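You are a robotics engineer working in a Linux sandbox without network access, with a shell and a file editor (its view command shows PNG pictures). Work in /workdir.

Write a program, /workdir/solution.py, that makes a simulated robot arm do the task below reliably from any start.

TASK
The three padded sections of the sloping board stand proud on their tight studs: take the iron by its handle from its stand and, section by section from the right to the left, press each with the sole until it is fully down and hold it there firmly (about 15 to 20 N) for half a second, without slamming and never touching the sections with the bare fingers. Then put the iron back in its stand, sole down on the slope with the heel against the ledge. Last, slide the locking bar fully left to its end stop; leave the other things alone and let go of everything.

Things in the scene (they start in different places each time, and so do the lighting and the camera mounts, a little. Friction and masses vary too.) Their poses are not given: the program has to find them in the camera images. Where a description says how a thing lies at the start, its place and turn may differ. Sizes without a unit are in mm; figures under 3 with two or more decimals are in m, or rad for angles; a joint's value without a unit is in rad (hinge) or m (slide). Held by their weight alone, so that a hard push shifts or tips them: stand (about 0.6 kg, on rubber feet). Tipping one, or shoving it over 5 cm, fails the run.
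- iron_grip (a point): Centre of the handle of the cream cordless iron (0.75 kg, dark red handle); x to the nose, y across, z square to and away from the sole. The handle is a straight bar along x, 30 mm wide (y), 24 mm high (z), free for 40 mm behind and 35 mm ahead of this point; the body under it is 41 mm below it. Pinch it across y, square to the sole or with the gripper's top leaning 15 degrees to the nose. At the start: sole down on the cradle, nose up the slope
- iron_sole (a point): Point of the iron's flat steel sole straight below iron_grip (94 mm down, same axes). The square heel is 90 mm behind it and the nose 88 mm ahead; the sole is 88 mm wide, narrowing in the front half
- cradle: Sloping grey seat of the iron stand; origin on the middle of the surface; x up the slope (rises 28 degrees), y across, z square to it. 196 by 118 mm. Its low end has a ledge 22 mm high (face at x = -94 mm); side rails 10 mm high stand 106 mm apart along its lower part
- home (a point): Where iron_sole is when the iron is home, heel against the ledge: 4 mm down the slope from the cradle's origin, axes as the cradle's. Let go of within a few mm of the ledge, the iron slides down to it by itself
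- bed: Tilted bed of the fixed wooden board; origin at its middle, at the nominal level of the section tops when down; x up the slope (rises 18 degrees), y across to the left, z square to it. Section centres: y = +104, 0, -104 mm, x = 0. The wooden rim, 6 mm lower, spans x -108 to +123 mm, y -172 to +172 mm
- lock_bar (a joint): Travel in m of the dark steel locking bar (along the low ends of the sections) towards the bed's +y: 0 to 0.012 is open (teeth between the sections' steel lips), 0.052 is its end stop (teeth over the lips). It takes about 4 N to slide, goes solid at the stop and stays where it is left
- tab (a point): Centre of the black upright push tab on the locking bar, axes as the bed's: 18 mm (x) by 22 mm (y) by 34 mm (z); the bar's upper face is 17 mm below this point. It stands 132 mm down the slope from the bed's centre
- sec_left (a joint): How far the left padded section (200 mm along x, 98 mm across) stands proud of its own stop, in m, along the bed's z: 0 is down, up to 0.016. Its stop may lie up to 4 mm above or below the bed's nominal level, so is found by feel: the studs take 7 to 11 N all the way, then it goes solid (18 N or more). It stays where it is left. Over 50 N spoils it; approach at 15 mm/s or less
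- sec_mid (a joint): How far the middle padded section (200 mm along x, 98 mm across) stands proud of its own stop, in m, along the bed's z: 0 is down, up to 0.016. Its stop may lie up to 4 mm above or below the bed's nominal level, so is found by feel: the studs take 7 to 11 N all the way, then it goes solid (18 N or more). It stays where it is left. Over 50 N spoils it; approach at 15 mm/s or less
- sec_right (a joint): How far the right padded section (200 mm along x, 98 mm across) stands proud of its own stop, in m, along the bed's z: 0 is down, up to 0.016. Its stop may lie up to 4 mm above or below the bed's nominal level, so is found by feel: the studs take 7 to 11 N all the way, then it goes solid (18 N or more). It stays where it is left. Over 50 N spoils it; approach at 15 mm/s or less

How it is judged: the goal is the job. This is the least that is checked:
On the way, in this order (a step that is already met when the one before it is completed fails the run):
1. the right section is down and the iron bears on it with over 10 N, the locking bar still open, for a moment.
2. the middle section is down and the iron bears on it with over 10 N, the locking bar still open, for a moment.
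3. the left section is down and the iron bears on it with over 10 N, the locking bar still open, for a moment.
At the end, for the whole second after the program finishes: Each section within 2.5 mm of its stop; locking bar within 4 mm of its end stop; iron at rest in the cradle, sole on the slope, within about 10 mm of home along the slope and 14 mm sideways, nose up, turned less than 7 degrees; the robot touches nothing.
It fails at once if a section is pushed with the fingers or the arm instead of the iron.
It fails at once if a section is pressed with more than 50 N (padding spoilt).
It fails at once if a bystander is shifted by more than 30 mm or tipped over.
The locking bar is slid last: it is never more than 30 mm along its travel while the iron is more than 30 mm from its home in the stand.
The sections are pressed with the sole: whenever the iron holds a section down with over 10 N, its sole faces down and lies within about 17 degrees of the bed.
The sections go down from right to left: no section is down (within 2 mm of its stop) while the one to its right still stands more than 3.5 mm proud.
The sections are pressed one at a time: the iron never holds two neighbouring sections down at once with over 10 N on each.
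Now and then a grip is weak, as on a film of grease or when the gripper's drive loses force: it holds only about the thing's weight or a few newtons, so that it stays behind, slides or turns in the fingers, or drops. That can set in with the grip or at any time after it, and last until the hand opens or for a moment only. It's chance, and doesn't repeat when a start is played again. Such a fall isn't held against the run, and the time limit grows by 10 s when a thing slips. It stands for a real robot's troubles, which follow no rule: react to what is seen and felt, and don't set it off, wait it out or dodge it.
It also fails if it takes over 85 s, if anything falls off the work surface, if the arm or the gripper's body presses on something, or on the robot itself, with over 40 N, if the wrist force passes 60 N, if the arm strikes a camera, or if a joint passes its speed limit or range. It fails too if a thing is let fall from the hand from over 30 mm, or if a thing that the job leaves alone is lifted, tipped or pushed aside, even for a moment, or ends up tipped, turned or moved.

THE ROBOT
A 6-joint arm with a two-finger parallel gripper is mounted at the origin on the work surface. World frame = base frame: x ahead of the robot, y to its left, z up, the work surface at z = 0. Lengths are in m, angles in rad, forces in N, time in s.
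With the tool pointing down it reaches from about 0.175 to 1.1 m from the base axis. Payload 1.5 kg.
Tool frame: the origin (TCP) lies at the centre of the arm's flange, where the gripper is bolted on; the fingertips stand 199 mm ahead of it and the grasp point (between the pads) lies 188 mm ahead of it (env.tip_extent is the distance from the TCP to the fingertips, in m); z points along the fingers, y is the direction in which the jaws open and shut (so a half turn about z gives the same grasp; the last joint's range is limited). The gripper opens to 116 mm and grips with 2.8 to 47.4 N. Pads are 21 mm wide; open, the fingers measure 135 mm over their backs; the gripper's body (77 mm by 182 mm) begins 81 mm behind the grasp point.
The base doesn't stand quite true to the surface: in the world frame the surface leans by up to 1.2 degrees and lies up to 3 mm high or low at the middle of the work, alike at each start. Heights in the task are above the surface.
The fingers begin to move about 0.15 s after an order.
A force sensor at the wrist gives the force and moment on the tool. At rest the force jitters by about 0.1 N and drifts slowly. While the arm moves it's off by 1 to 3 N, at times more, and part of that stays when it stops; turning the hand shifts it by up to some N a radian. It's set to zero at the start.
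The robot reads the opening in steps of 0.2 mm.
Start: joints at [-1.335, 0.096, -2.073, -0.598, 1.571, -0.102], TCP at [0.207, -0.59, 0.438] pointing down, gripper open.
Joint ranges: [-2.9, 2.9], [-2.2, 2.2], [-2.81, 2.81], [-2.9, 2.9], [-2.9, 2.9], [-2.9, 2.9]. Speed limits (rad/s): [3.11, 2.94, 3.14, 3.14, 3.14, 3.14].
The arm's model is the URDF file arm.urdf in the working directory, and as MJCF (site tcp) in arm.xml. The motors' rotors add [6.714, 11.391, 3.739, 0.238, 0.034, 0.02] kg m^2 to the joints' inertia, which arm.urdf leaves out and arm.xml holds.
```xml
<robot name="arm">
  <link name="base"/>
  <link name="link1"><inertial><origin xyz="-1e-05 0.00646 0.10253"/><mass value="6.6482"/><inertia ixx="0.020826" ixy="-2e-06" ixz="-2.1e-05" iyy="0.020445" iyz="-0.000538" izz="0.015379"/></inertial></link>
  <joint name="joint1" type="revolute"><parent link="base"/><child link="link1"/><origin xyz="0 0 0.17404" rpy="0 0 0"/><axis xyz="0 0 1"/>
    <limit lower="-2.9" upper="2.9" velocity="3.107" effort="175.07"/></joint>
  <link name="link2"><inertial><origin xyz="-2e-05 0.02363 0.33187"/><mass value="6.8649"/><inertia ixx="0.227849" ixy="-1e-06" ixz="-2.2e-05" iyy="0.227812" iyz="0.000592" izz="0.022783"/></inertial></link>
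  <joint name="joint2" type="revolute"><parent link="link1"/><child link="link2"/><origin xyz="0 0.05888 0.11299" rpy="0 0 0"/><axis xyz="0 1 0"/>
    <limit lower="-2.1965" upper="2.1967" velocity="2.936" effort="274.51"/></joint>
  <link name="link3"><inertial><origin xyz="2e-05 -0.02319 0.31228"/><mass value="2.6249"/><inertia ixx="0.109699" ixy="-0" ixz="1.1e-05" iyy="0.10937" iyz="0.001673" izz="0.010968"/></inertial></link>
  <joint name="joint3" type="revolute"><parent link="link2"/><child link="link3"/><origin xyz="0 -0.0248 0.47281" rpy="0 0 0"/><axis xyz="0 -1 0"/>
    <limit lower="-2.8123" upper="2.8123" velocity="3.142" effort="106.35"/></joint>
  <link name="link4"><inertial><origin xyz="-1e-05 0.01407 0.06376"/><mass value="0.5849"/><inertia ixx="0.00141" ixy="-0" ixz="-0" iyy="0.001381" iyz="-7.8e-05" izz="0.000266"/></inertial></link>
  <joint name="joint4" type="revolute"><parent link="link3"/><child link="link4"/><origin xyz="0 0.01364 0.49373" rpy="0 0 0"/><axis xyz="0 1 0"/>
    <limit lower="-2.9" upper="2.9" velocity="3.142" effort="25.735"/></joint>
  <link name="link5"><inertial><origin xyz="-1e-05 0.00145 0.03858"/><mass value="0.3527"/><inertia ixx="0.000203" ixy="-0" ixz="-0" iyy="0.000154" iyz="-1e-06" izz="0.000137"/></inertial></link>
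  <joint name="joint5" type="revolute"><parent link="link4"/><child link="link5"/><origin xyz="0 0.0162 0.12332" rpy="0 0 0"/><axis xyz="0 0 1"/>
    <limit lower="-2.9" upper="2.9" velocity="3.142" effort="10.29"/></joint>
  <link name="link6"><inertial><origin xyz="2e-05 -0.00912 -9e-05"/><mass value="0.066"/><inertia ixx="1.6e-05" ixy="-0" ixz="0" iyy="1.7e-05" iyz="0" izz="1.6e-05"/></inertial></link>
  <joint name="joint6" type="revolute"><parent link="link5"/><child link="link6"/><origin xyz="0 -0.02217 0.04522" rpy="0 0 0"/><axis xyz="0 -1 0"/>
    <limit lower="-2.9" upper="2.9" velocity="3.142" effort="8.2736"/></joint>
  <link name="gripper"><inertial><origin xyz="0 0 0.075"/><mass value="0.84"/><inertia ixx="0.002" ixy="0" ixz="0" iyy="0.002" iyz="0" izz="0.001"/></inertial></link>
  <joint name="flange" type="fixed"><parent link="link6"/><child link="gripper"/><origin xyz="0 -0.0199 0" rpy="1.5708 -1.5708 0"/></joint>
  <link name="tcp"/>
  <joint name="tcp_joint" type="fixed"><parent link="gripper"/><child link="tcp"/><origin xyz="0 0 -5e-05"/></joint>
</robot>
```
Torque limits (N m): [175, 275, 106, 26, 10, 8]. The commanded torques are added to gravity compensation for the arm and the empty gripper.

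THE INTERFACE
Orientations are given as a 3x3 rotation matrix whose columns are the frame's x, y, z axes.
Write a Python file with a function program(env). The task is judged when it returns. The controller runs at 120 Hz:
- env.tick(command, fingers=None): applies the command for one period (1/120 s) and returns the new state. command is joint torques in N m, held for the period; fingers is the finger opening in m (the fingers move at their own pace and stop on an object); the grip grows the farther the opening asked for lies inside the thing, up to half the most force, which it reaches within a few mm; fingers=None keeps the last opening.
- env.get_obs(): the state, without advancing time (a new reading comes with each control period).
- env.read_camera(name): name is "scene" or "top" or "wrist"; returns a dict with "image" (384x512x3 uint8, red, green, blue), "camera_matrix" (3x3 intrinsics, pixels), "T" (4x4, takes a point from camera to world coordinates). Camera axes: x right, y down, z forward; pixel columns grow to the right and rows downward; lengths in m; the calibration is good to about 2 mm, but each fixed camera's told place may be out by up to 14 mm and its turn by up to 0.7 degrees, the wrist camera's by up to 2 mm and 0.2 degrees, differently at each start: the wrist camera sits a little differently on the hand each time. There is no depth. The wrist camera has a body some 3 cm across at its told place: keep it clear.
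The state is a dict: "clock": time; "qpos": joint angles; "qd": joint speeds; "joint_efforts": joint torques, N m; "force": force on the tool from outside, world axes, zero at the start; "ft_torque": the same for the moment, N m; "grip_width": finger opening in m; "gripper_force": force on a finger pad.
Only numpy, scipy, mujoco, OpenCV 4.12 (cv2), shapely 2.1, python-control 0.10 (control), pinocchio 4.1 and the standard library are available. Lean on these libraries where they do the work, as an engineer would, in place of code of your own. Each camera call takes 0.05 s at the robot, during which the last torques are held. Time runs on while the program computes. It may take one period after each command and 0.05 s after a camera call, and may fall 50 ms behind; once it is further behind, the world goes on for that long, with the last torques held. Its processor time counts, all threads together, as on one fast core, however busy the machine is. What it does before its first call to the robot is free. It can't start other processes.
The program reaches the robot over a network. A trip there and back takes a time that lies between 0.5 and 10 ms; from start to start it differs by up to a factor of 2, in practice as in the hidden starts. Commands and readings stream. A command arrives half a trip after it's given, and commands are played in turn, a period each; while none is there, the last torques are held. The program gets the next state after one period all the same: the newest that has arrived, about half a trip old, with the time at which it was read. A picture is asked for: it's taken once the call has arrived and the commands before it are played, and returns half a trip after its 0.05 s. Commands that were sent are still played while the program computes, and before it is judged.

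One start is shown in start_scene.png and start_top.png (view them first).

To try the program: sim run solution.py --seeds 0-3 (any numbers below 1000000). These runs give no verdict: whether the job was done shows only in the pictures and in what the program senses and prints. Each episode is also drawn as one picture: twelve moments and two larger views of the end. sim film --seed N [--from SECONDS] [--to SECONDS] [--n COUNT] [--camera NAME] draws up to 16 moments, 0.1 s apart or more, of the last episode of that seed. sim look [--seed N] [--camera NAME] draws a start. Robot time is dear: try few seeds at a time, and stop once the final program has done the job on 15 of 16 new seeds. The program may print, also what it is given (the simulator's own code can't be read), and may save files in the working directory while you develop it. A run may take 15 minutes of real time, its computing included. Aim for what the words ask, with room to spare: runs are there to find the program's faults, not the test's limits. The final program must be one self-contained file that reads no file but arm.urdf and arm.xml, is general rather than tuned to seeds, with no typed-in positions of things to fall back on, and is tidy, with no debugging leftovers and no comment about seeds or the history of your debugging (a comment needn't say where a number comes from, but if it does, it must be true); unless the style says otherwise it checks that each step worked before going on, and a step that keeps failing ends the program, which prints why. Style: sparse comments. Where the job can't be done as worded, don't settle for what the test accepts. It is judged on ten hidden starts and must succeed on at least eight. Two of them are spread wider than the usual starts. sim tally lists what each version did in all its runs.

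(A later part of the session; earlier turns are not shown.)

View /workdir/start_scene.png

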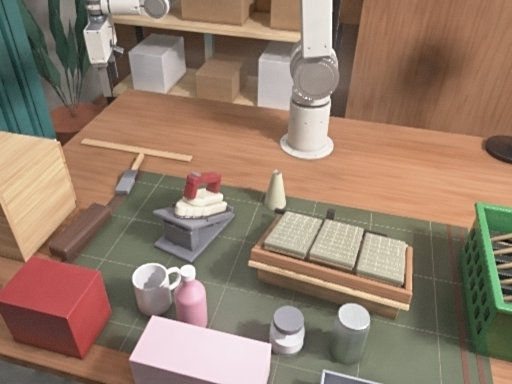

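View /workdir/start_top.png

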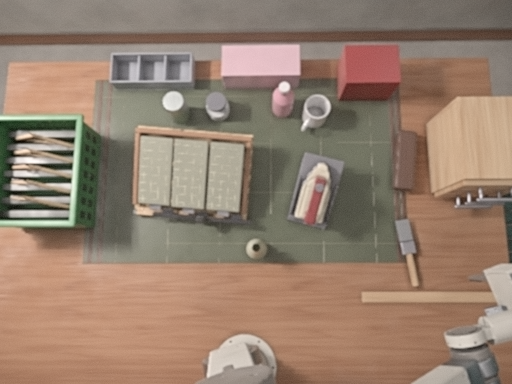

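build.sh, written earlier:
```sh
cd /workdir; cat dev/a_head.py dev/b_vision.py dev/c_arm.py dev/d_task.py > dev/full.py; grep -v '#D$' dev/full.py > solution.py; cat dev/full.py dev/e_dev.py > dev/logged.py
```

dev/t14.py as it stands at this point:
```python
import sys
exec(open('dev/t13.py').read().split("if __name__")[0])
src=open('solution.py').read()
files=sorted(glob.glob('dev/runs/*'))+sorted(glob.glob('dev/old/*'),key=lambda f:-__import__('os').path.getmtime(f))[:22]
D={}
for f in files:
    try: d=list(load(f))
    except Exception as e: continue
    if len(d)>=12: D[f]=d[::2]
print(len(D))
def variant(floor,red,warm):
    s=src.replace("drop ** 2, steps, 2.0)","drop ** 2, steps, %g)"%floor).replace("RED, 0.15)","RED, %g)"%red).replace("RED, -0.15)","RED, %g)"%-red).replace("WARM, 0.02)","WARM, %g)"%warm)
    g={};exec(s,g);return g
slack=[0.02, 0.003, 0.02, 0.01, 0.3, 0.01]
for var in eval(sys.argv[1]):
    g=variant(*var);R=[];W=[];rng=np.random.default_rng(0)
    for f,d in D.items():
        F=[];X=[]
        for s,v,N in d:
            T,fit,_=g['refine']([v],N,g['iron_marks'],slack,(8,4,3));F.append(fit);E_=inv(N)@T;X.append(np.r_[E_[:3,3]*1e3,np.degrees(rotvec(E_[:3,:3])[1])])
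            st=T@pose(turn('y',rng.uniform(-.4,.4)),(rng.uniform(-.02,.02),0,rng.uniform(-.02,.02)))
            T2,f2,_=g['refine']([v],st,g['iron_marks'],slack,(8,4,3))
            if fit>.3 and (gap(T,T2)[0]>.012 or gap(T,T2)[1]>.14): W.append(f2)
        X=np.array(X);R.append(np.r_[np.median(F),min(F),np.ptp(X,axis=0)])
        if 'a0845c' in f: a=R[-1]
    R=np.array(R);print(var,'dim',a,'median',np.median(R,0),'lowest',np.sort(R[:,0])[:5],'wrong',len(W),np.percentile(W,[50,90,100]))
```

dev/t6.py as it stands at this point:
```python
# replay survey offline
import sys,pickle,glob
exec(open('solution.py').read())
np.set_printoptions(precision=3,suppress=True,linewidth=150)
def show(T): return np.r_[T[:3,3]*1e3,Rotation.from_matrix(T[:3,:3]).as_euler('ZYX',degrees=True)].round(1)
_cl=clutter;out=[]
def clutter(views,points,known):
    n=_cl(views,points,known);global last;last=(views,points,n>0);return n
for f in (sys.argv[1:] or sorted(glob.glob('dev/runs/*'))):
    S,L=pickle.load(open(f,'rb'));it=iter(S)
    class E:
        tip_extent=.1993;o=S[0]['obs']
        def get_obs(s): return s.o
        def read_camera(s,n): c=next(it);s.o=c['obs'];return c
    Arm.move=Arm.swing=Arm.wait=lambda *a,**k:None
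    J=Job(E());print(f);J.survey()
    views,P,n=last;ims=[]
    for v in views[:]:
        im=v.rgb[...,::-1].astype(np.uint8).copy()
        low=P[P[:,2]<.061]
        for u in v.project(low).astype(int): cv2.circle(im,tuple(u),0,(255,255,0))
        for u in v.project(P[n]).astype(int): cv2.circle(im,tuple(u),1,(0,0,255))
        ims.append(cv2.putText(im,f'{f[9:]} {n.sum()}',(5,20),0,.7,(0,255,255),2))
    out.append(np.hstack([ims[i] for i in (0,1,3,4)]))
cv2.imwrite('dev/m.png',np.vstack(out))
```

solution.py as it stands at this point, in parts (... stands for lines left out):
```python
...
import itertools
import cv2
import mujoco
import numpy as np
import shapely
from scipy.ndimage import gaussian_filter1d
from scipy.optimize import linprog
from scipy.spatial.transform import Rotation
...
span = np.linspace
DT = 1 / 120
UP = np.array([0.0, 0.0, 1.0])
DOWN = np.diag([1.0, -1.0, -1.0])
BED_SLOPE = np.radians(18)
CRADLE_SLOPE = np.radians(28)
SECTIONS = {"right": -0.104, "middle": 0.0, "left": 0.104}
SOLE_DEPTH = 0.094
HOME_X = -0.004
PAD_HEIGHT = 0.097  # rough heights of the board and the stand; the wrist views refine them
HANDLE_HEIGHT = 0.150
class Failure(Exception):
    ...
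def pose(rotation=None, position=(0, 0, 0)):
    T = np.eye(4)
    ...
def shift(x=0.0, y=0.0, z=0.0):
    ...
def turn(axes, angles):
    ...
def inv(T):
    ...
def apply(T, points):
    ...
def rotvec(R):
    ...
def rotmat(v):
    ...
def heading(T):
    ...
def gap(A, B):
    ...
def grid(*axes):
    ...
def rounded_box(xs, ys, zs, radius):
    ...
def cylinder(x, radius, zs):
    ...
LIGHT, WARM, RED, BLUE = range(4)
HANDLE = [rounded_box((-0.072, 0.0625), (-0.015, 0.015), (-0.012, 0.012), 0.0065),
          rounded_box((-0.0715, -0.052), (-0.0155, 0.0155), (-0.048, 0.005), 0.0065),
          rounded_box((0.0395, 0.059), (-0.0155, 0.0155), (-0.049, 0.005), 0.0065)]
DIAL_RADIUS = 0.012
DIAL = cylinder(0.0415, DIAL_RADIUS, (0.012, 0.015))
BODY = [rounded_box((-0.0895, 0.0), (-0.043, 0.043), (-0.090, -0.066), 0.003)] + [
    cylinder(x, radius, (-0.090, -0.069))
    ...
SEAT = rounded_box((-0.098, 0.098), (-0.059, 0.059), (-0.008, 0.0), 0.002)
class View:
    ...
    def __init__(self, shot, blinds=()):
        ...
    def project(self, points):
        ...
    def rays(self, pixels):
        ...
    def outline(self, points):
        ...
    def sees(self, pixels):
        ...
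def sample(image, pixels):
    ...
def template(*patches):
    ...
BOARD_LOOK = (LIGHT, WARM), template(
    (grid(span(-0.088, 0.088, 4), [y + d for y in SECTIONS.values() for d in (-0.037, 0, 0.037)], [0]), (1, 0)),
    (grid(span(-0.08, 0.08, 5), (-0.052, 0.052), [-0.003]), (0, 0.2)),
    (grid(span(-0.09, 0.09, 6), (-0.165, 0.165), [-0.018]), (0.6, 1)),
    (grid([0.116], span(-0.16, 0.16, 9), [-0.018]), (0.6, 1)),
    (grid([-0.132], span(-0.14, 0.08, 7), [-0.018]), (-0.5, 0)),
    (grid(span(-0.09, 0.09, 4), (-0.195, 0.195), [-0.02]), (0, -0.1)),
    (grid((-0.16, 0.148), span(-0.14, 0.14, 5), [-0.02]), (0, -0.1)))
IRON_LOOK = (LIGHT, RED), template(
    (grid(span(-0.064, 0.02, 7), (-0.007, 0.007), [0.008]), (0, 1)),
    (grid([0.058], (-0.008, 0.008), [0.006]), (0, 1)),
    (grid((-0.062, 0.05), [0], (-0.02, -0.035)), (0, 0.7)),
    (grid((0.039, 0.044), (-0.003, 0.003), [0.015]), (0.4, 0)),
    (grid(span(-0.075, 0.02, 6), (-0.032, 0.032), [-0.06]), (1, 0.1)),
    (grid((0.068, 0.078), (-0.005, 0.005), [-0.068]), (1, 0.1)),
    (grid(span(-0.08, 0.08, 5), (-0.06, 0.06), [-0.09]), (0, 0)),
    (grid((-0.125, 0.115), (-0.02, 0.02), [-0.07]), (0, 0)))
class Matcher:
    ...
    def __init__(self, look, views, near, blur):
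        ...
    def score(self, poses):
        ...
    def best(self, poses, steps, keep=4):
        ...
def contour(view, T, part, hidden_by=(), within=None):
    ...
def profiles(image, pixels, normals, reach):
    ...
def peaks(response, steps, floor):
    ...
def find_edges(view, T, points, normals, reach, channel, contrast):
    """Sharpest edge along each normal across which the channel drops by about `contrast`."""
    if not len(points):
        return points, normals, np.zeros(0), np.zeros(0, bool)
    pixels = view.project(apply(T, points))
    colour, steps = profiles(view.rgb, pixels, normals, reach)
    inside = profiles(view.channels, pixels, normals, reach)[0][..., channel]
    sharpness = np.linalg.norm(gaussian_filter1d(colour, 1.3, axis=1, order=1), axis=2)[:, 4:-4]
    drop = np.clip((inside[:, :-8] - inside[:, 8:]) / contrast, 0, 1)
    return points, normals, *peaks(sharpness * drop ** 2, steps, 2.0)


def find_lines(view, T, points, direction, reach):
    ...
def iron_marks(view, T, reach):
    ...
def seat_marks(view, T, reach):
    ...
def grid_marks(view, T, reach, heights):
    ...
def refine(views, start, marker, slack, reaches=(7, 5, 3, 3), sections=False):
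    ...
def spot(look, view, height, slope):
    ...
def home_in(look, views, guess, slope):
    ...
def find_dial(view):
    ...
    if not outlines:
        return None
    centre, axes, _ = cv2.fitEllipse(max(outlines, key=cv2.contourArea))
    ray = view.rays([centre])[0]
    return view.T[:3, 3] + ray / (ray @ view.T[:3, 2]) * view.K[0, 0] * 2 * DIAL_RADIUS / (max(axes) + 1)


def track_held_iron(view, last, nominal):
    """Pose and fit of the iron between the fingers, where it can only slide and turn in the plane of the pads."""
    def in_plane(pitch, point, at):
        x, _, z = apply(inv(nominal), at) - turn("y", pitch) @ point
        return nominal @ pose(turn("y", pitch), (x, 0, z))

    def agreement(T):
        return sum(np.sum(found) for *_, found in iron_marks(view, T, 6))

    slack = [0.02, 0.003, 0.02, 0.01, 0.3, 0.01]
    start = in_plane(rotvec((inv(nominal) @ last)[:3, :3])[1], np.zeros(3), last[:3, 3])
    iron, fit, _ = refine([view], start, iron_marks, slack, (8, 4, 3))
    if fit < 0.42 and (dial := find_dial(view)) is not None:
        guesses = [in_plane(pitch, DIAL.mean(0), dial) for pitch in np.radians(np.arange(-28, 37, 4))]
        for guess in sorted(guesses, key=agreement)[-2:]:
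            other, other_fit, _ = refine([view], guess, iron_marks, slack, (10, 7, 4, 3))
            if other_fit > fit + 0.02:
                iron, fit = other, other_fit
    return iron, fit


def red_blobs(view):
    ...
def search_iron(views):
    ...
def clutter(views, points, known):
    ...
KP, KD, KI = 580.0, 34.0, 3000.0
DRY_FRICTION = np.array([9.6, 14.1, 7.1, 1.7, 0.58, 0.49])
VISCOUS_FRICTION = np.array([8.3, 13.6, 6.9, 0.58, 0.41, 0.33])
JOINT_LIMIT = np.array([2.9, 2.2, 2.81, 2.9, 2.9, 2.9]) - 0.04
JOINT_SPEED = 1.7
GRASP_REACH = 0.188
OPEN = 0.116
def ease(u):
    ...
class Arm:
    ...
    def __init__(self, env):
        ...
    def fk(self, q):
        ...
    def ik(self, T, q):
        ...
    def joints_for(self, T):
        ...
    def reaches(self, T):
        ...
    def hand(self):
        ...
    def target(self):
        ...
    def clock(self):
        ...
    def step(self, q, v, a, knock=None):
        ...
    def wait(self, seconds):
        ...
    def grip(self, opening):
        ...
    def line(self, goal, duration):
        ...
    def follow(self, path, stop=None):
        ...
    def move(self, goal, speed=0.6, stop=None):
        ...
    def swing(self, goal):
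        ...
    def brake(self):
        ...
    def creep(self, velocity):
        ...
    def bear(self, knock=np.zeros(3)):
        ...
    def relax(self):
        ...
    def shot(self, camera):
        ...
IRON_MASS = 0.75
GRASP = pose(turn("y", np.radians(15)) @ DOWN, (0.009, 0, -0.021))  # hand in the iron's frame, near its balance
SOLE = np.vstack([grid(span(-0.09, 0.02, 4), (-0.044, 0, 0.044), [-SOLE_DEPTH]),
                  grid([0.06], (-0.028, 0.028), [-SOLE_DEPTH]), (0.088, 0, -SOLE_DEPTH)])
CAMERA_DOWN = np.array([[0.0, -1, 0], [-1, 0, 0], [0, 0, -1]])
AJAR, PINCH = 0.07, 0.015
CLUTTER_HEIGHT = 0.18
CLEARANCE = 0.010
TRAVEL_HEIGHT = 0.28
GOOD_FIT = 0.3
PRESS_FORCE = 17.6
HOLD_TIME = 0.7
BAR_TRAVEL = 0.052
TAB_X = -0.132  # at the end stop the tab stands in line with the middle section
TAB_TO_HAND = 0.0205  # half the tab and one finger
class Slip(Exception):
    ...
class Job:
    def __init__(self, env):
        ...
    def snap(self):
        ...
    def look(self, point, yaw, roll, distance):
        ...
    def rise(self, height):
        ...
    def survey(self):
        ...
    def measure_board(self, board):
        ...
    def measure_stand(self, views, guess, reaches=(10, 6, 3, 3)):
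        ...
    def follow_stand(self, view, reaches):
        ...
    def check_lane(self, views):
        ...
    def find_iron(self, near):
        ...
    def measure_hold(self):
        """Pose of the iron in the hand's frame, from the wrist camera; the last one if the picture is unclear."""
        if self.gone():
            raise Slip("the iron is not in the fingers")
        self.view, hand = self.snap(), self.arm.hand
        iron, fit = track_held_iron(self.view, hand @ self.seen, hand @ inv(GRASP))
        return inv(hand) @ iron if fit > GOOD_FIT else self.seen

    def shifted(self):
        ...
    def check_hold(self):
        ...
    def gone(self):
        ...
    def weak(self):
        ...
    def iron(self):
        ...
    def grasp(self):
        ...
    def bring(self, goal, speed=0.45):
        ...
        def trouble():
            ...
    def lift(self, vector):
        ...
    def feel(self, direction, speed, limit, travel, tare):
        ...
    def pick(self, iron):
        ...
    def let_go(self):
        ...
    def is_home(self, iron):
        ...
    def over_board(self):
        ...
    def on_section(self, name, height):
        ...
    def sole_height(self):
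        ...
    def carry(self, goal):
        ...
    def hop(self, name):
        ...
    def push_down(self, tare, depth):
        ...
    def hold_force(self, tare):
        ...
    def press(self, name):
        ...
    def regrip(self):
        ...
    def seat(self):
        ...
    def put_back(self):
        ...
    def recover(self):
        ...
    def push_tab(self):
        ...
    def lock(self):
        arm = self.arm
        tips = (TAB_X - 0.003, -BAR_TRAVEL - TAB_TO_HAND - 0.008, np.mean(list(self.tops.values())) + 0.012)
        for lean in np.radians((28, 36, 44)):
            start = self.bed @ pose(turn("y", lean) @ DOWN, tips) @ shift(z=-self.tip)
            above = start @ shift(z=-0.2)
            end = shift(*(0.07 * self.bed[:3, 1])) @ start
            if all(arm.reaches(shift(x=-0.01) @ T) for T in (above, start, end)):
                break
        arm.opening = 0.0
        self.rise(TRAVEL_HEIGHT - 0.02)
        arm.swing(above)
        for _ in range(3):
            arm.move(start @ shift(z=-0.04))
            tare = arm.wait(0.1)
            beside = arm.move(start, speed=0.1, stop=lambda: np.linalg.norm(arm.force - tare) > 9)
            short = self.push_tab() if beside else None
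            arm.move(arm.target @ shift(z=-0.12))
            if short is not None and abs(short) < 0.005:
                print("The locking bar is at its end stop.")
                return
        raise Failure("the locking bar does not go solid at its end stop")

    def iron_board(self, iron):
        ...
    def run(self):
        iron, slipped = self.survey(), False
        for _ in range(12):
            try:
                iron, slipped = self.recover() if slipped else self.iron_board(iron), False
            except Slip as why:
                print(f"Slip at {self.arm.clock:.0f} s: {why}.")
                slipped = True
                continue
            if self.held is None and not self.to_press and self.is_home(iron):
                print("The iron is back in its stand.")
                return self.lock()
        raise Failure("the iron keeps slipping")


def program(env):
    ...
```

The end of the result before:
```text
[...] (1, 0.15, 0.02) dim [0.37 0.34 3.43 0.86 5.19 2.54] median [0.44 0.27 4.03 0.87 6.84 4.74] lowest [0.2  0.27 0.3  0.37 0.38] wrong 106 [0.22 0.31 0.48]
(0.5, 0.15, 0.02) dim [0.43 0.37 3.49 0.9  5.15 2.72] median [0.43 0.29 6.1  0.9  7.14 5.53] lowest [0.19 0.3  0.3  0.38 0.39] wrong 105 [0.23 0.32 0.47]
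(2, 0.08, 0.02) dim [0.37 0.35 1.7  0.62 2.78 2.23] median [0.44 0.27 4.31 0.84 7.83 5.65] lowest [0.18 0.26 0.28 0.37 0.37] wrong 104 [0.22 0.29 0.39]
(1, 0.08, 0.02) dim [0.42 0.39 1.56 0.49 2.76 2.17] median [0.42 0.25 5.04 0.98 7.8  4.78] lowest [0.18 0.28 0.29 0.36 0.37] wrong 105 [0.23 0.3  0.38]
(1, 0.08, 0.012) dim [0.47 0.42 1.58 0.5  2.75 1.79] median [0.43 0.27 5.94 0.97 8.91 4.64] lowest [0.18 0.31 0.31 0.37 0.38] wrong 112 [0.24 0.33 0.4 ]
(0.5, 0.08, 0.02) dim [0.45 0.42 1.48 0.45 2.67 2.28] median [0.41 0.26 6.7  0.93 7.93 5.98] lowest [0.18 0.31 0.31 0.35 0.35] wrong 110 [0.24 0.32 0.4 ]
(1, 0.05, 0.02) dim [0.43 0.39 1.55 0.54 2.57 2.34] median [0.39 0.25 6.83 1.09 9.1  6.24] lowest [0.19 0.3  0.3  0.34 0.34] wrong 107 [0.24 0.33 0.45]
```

```bash
cd /workdir && cat > dev/t15.py <<'E'
import sys
exec(open('dev/t14.py').read().split("for var in")[0].replace('d[::2]','d'))
G=[variant(*v) for v in eval(sys.argv[1])]
for f,d in D.items():
    line=f[-10:-4]
    for g in G:
        F=[];X=[];last=inv(GRASP)
        for s,v,N in d:
            H=N@GRASP
            T,fit=g['track_held_iron'](v,H@last,N);F.append(fit);E_=inv(N)@T;X.append(np.r_[E_[[0,2],3]*1e3,np.degrees(rotvec(E_[:3,:3])[1])])
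            if fit>.3: last=inv(H)@T
        X=np.array(X);line+=' | %.2f %.2f %4.1f %4.1f %4.1f'%(np.median(F),min(F),*np.ptp(X,axis=0))
    print(line)
E
export OMP_NUM_THREADS=1; python dev/t15.py "[(2,.15,.02),(1,.15,.02),(2,.10,.02),(1,.11,.02),(1,.11,.015)]"
```

```text
20
00686b | 0.52 0.44  4.1  9.4  1.7 | 0.55 0.47  4.1  9.4  1.6 | 0.50 0.46  4.3  9.7  2.2 | 0.53 0.47  4.4 10.0  2.2 | 0.52 0.47  4.5 10.2  2.2
192c3e | 0.55 0.47  1.3  1.4  0.7 | 0.55 0.49  1.3  1.5  0.7 | 0.55 0.47  1.1  1.4  0.6 | 0.54 0.49  1.1  1.9  0.7 | 0.55 0.49  1.1  1.5  0.6
19c8f6 | 0.55 0.49  1.3  2.1  4.0 | 0.55 0.51  1.3  2.2  4.5 | 0.54 0.49  1.4  2.8  4.3 | 0.55 0.49  1.7  2.9  4.8 | 0.55 0.48  1.7  2.3  4.5
2b11ad | 0.52 0.47  3.5  6.7  1.6 | 0.52 0.48  3.5  6.5  1.4 | 0.52 0.46  2.6  4.9  1.2 | 0.53 0.48  2.6  5.0  1.2 | 0.51 0.47  2.8  5.1  1.2
4219ee | 0.54 0.45  2.0  6.7  4.4 | 0.58 0.49  2.0  6.7  4.4 | 0.58 0.48  2.1  6.8  4.4 | 0.58 0.50  2.0  6.7  4.4 | 0.58 0.48  2.1  6.7  4.5
59be92 | 0.52 0.42 22.2 34.5  9.7 | 0.53 0.42 22.6 35.1  9.0 | 0.52 0.42 20.8 32.2  9.5 | 0.54 0.42 21.3 32.8  9.7 | 0.54 0.42 21.4 32.7  9.8
8dbc30 | 0.54 0.48 40.8  7.8  7.1 | 0.56 0.50 40.8  8.1  5.6 | 0.55 0.50 39.8  9.4  8.6 | 0.58 0.47 40.5  8.1  7.8 | 0.58 0.48 39.8  8.2  8.0
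8de91f | 0.48 0.43  1.5  2.3  1.9 | 0.51 0.46  1.6  2.4  2.0 | 0.47 0.43  1.6  2.4  2.0 | 0.49 0.45  1.7  2.6  2.0 | 0.51 0.46  1.5  2.5  2.0
9c6158 | 0.56 0.51 26.9  8.2  2.0 | 0.57 0.53 26.7  8.5  2.0 | 0.55 0.48 27.1  8.3  1.9 | 0.56 0.49 26.9  8.6  1.9 | 0.56 0.51 26.8  8.8  2.1
a0845c | 0.32 0.24  5.6  7.4  4.6 | 0.38 0.35  3.6  5.3  2.5 | 0.37 0.31  3.3  4.9  3.7 | 0.39 0.35  3.6  5.4  2.5 | 0.42 0.37  3.8  5.4  2.8
ab636e | 0.51 0.33 14.8 45.8  9.9 | 0.52 0.37 15.3 45.9 10.1 | 0.50 0.34 14.9 46.2 10.1 | 0.53 0.35 14.8 46.1 10.0 | 0.53 0.38 14.5 46.2  9.8
ad24ba | 0.45 0.40 18.9 22.6  5.3 | 0.49 0.43 18.8 21.3  5.3 | 0.46 0.39 19.0 21.4  5.3 | 0.49 0.46 19.3 21.0  5.3 | 0.50 0.44 19.4 20.9  5.3
e98eb2 | 0.56 0.11  4.1  7.0  8.8 | 0.58 0.11 11.8  7.2 12.0 | 0.58 0.10  4.1  6.9  9.3 | 0.59 0.11  4.0  7.2 10.6 | 0.60 0.09 12.4  9.2 12.1
ee663e | 0.58 0.46  5.4  6.6 11.3 | 0.58 0.48  5.3  6.5 11.3 | 0.56 0.48  4.9  6.9 11.4 | 0.58 0.49  5.1  6.9 11.3 | 0.58 0.50  5.2  6.9 11.1
e4753c | 0.56 0.44  3.1  6.3  1.8 | 0.57 0.44  3.0  6.4  1.7 | 0.55 0.51  3.6  6.1  2.3 | 0.55 0.51  3.6  6.1  2.2 | 0.55 0.45  3.6  6.3  2.3
d0c268 | 0.53 0.47  8.3 12.0  0.6 | 0.56 0.49  8.3 11.5  0.6 | 0.53 0.47  7.8 10.9  1.1 | 0.55 0.49  7.9 11.1  0.8 | 0.55 0.49  7.9 11.3  0.8
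df851f | 0.51 0.44  2.6  4.4  2.7 | 0.52 0.45  2.0  3.2  2.6 | 0.50 0.47  2.1  3.6  2.6 | 0.51 0.46  1.8  3.4  2.5 | 0.51 0.48  1.8  3.3  2.5
916f86 | 0.49 0.45  1.8  3.4  2.8 | 0.51 0.48  2.1  3.1  2.4 | 0.51 0.46  1.9  4.0  2.7 | 0.52 0.47  1.9  3.9  2.7 | 0.53 0.49  2.0  4.0  2.7
813d3e | 0.51 0.45  2.7  5.1  3.1 | 0.52 0.48  2.8  5.1  3.1 | 0.53 0.47  1.7  3.7  2.4 | 0.54 0.49  2.4  4.9  3.0 | 0.54 0.50  2.7  4.9  3.0
087107 | 0.44 0.35  2.4  4.4  4.0 | 0.44 0.37  2.5  5.1  3.2 | 0.43 0.32  2.2  6.1  3.3 | 0.45 0.36  2.2  6.2  3.3 | 0.46 0.37  2.2  6.1  3.3
```

```bash
cd /workdir && cat dev/t6.py; export OMP_NUM_THREADS=1; sed -i "s#open('solution.py')#open('dev/full.py')#" dev/t6.py; F="dev/runs/a0845c.pkl dev/runs/00686b.pkl dev/runs/2b11ad.pkl dev/runs/59be92.pkl dev/runs/8dbc30.pkl dev/runs/192c3e.pkl dev/runs/19c8f6.pkl dev/runs/8de91f.pkl dev/runs/ad24ba.pkl"; python dev/t6.py $F 2>&1 | grep "^iron\|^stand\|Error" > /tmp/a; sed -i 's/drop \*\* 2, steps, 2.0)/drop ** 2, steps, 1.0)/' dev/b_vision.py; sh dev/build.sh; python dev/t6.py $F 2>&1 | grep "^iron\|^stand\|Error" > /tmp/b; paste -d'\n' /tmp/a /tmp/b | cut -c1-150
```

```text
# replay survey offline
import sys,pickle,glob
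exec(open('solution.py').read())
np.set_printoptions(precision=3,suppress=True,linewidth=150)
def show(T): return np.r_[T[:3,3]*1e3,Rotation.from_matrix(T[:3,:3]).as_euler('ZYX',degrees=True)].round(1)
_cl=clutter;out=[]
def clutter(views,points,known):
    n=_cl(views,points,known);global last;last=(views,points,n>0);return n
for f in (sys.argv[1:] or sorted(glob.glob('dev/runs/*'))):
    S,L=pickle.load(open(f,'rb'));it=iter(S)
    class E:
        tip_extent=.1993;o=S[0]['obs']
        def get_obs(s): return s.o
        def read_camera(s,n): c=next(it);s.o=c['obs'];return c
    Arm.move=Arm.swing=Arm.wait=lambda *a,**k:None
    J=Job(E());print(f);J.survey()
    views,P,n=last;ims=[]
    for v in views[:]:
        im=v.rgb[...,::-1].astype(np.uint8).copy()
        low=P[P[:,2]<.061]
        for u in v.project(low).astype(int): cv2.circle(im,tuple(u),0,(255,255,0))
        for u in v.project(P[n]).astype(int): cv2.circle(im,tuple(u),1,(0,0,255))
        ims.append(cv2.putText(im,f'{f[9:]} {n.sum()}',(5,20),0,.7,(0,255,255),2))
    out.append(np.hstack([ims[i] for i in (0,1,3,4)]))
cv2.imwrite('dev/m.png',np.vstack(out))
AttributeError: 'E' object has no attribute 'tick'
AttributeError: 'E' object has no attribute 'tick'
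```

```bash
cd /workdir && export OMP_NUM_THREADS=1; sed -i "s#        def get_obs(s): return s.o#        def get_obs(s): return s.o\n        def tick(s,*a): return s.o#" dev/t6.py; F="dev/runs/a0845c.pkl dev/runs/00686b.pkl dev/runs/2b11ad.pkl dev/runs/59be92.pkl dev/runs/8dbc30.pkl dev/runs/192c3e.pkl dev/runs/19c8f6.pkl dev/runs/8de91f.pkl dev/runs/ad24ba.pkl"; python dev/t6.py $F 2>&1 | grep "^iron\|^stand\|Error" > /tmp/b; sed -i 's/drop \*\* 2, steps, 1.0)/drop ** 2, steps, 2.0)/' dev/full.py;  python dev/t6.py $F 2>&1 | grep "^iron\|^stand\|Error" > /tmp/a; sh dev/build.sh; paste -d'\n' /tmp/a /tmp/b | cut -c1-150; grep -n "drop \*\* 2" solution.py
```

```text
iron [ 521.2 -207.8  149.5   -5.1  -27.9   -0.6] [ 522.5 -207.   147.1   -6.7  -27.9    0.1] 0.4784110535405872
iron [ 521.2 -207.8  149.5   -5.1  -27.9   -0.6] [ 522.5 -207.1  147.3   -6.7  -27.9    0.1] 0.5259515570934256
stand [ 1.7 -2.7  0.2  0.2  0.  -0. ] 0.5769230769230769
stand [ 1.7 -2.6  0.2  0.2  0.  -0. ] 0.6153846153846154
iron [ 444.6 -359.5  147.9   -8.2  -27.8   -0.6] [ 444.1 -358.8  150.4   -8.7  -27.8   -0.4] 0.5215889464594128
iron [ 444.6 -359.5  147.9   -8.2  -27.8   -0.6] [ 444.  -358.8  150.5   -8.8  -27.8   -0.4] 0.5682210708117443
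stand [ 1.8  1.4  0.1 -0.5  0.  -0. ] 0.6708860759493671
stand [ 1.8  1.4  0.1 -0.4  0.  -0. ] 0.6624472573839663
iron [ 532.6 -352.1  143.4    3.9  -27.7   -0.3] [ 530.5 -353.4  150.2    3.4  -27.7   -0.1] 0.5531197301854974
iron [ 532.6 -352.1  143.4    3.9  -27.7   -0.3] [ 530.5 -353.4  150.2    3.5  -27.7   -0.1] 0.5555555555555556
stand [ 1.6  0.7  0.1 -0.2  0.  -0. ] 0.5535055350553506
stand [ 1.6  0.8  0.1 -0.3  0.  -0. ] 0.5571955719557196
iron [ 464.9 -229.2  149.4   -2.2  -27.9   -0.3] [ 465.8 -228.6  147.7   -3.1  -27.9    0.2] 0.4939965694682676
iron [ 464.9 -229.2  149.4   -2.2  -27.9   -0.3] [ 465.7 -228.6  147.8   -3.2  -27.9    0.2] 0.5145797598627787
stand [ 2.  -0.2  0.2 -0.2  0.   0. ] 0.7081545064377682
stand [ 2.  -0.2  0.2 -0.2  0.   0. ] 0.721030042918455
iron [ 559.1 -304.6  150.3   -0.9  -27.8   -0.5] [ 558.3 -303.7  149.3   -2.3  -27.8    0.2] 0.6848591549295775
iron [ 559.1 -304.6  150.3   -0.9  -27.8   -0.5] [ 558.3 -303.7  149.2   -2.3  -27.8    0.2] 0.6795774647887324
stand [ 1.8 -0.3  0.1 -0.4  0.  -0. ] 0.6752136752136753
stand [ 1.9 -0.3  0.1 -0.4  0.  -0. ] 0.6752136752136753
iron [ 466.3 -192.3  146.3   -7.6  -27.8    0. ] [ 465.6 -191.9  147.8   -8.1  -27.8    0.2] 0.5609756097560976
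iron [ 466.3 -192.3  146.3   -7.6  -27.8    0. ] [ 465.6 -191.9  147.8   -8.1  -27.8    0.2] 0.5617391304347826
stand [ 1.4 -0.4  0.1 -0.6  0.  -0. ] 0.6567796610169492
stand [ 1.4 -0.4  0.1 -0.7  0.  -0. ] 0.6567796610169492
iron [ 477.9 -250.4  147.     3.6  -27.7   -0.6] [ 477.2 -249.6  149.     2.8  -27.7   -0.3] 0.6813559322033899
iron [ 477.9 -250.4  147.     3.6  -27.7   -0.6] [ 477.2 -249.6  149.1    2.8  -27.7   -0.3] 0.6836734693877551
stand [ 1.4 -1.2 -0.2  0.7  0.   0. ] 0.5084745762711864
stand [ 1.4 -1.2 -0.2  0.8  0.   0. ] 0.5147679324894515
iron [ 393.4 -278.   146.2    4.9  -27.8   -0. ] [ 391.1 -279.3  151.     4.2  -27.8    0.3] 0.4475043029259897
iron [ 393.4 -278.   146.2    4.9  -27.8   -0. ] [ 391.  -279.3  151.2    4.1  -27.8    0.4] 0.46815834767641995
stand [ 0.6  0.4  0.2  0.3  0.  -0. ] 0.6041666666666666
stand [ 0.6  0.4  0.2  0.4  0.  -0. ] 0.6016597510373444
iron [ 531.3 -203.6  147.3    5.3  -27.8   -0.5] [ 532.2 -204.9  147.2    5.4  -27.8   -0.5] 0.4369602763385147
iron [ 531.3 -203.6  147.3    5.3  -27.8   -0.5] [ 532.2 -204.9  147.3    5.2  -27.8   -0.5] 0.47150259067357514
stand [ 2.1  1.4  0.1 -0.6  0.  -0. ] 0.6723404255319149
stand [ 2.   1.3  0.1 -0.5  0.  -0. ] 0.6638297872340425
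246:    return points, normals, *peaks(sharpness * drop ** 2, steps, 1.0)
```

```bash
cd /workdir && md5sum solution.py && cat > dev/short.sh <<'E'
sim run solution.py --seeds $1 | grep -v "printed:\|drawn" | sed 's/  peaks (.*): / /; s/The \(.*\) section is down./\1/; s/The iron is back in its stand./stand/; s/The locking bar is at its end stop./bar/' | tr '\n' ' ' | sed 's/  */ /g; s/seed /\nseed /g'; echo
E
sh dev/short.sh 3000-3003; ls pics | grep _300
```

```text
b7be3a391918065e6baaaaeb5cb41c88  solution.py

seed 3000: ran (44.66 s, 0.5 s of it while the program computed) {'wrist_N': 14.89, 'joint_speed': 0.55} right middle left stand bar Done. 
seed 3001: ran (45.15 s, 0.53 s of it while the program computed) {'wrist_N': 15.4, 'joint_speed': 0.55} right middle left stand bar Done. 
seed 3002: ran (47.63 s, 0.66 s of it while the program computed) {'wrist_N': 16.74, 'joint_speed': 0.54} right middle left stand bar Done. 
seed 3003: ran (45.28 s, 0.78 s of it while the program computed) {'wrist_N': 15.51, 'joint_speed': 0.55} right middle left stand bar Done. 4 run 
film_40_3000.png
film_40_3001.png
film_40_3002.png
film_40_3003.png
```

```bash
cd /workdir && cat > dev/sheet.py <<'E'
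import sys,glob,cv2,numpy as np
rows=[]
for s in sys.argv[1:]:
    im=cv2.imread(sorted(glob.glob(f'pics/film_*_{s}.png'))[-1])
    a=np.vstack([im[:225,:300],im[450:675,900:1200]])
    r=np.hstack([a,im[675:]]);rows.append(cv2.putText(r,s,(310,60),0,1,(0,255,255),2))
cv2.imwrite('dev/sheet.png',np.vstack(rows))
E
python dev/sheet.py 3000 3001 3002 3003
```

View /workdir/dev/sheet.png

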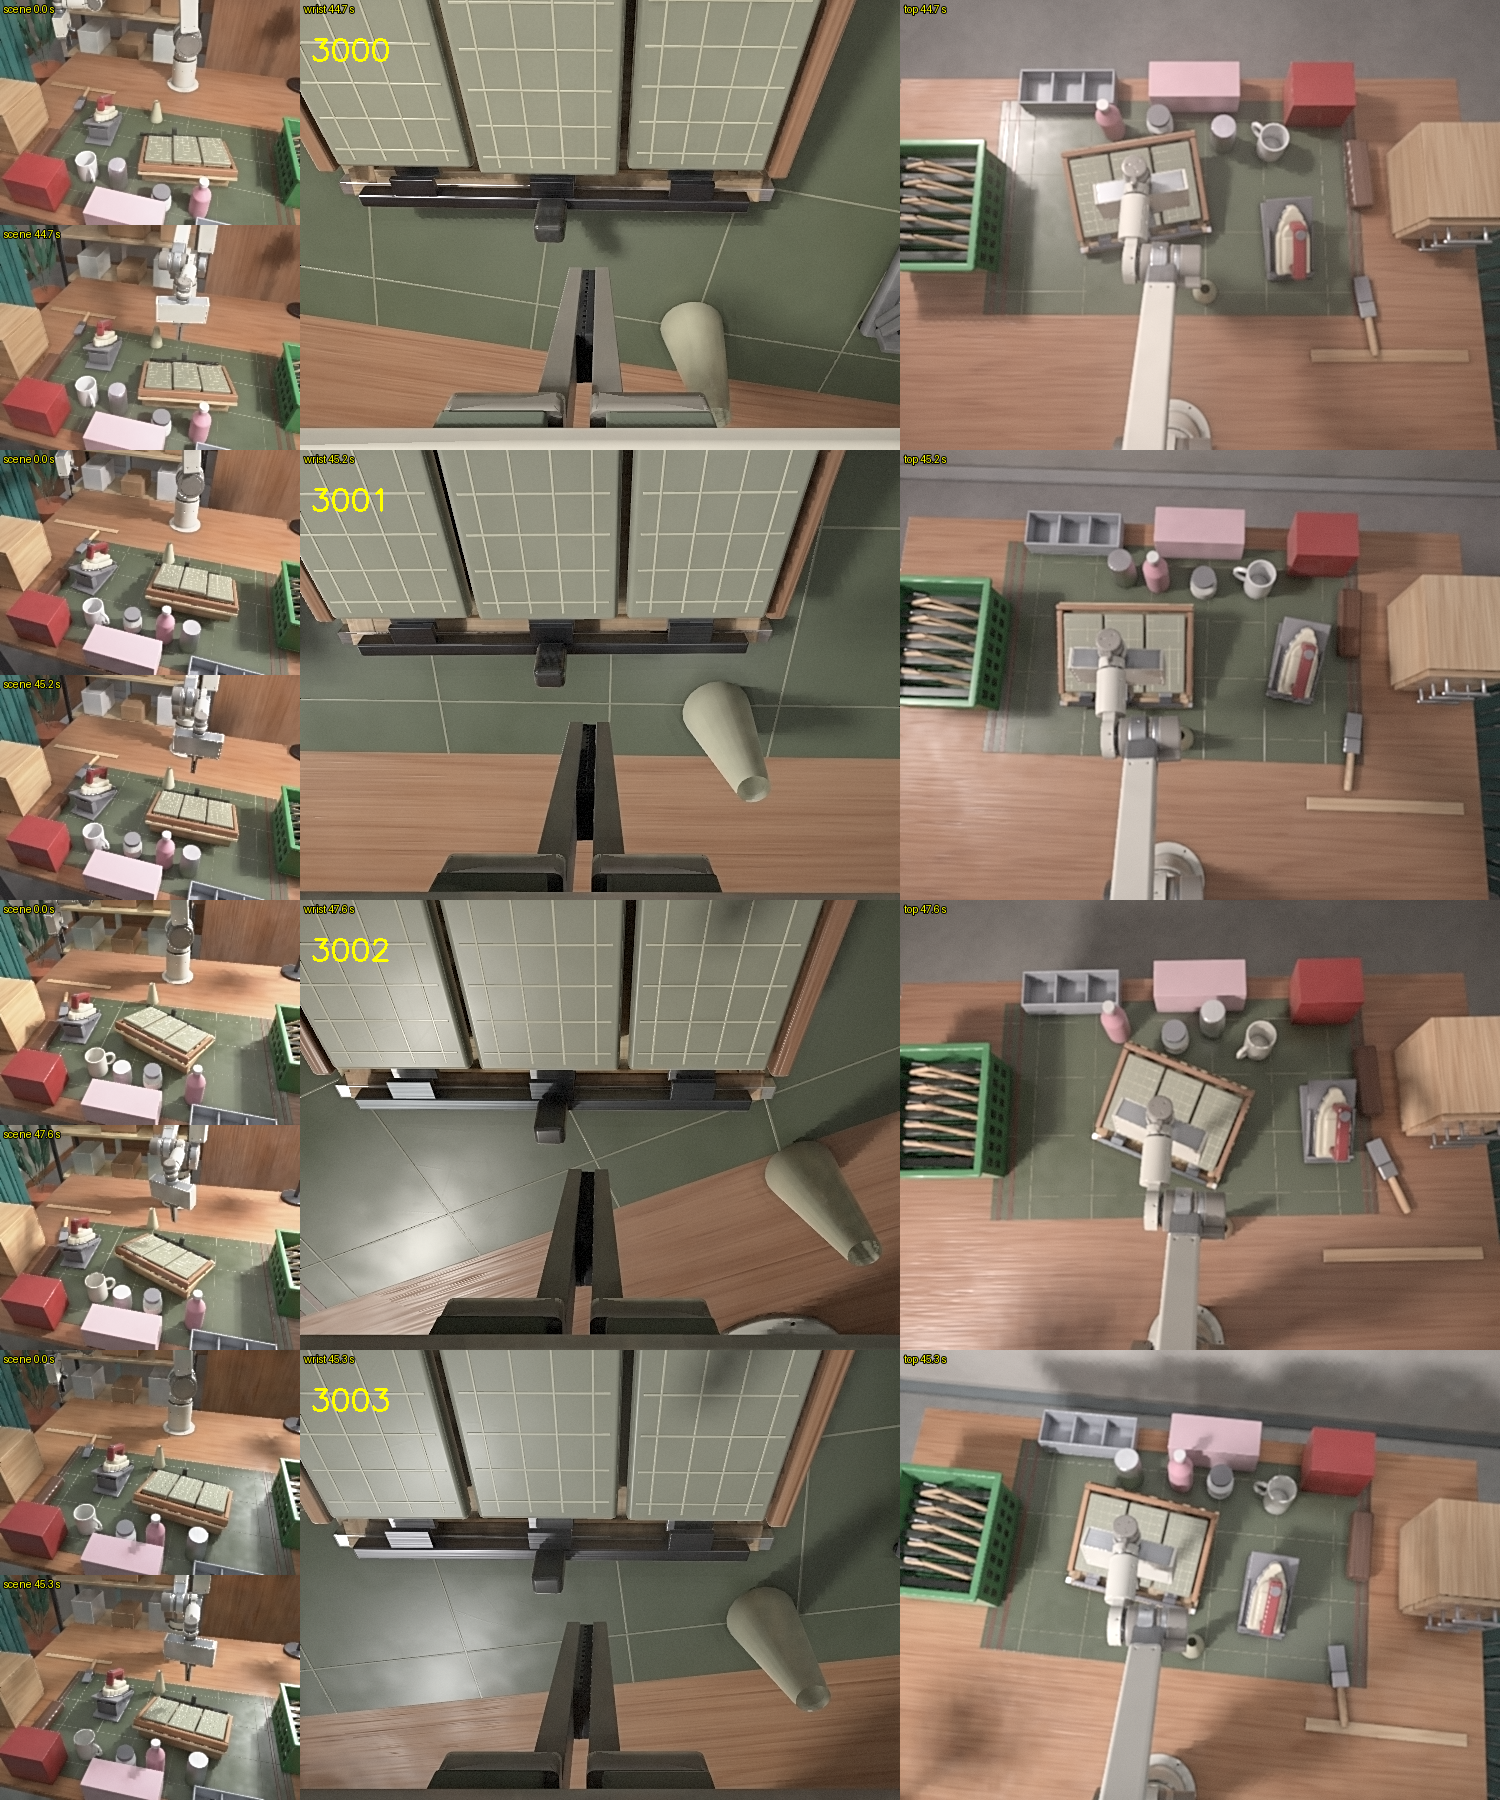

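```bash
cd /workdir && sh dev/short.sh 3004-3007; python dev/sheet.py 3004 3005 3006 3007
```

View /workdir/dev/sheet.png

```text

seed 3004: ran (46.03 s, 0.51 s of it while the program computed) {'wrist_N': 17.63, 'joint_speed': 0.54} right middle left stand bar Done. 
seed 3005: ran (49.08 s, 0.65 s of it while the program computed) {'wrist_N': 19.42, 'joint_speed': 0.55} The grip has given way; gripping afresh. right middle left stand bar Done. 
seed 3006: ran (46.82 s, 0.53 s of it while the program computed) {'wrist_N': 15.24, 'joint_speed': 0.55} right middle left stand bar Done. 
seed 3007: ran (47.31 s, 0.83 s of it while the program computed) {'wrist_N': 17.89, 'joint_speed': 0.55} right middle left stand bar Done. 4 run
```

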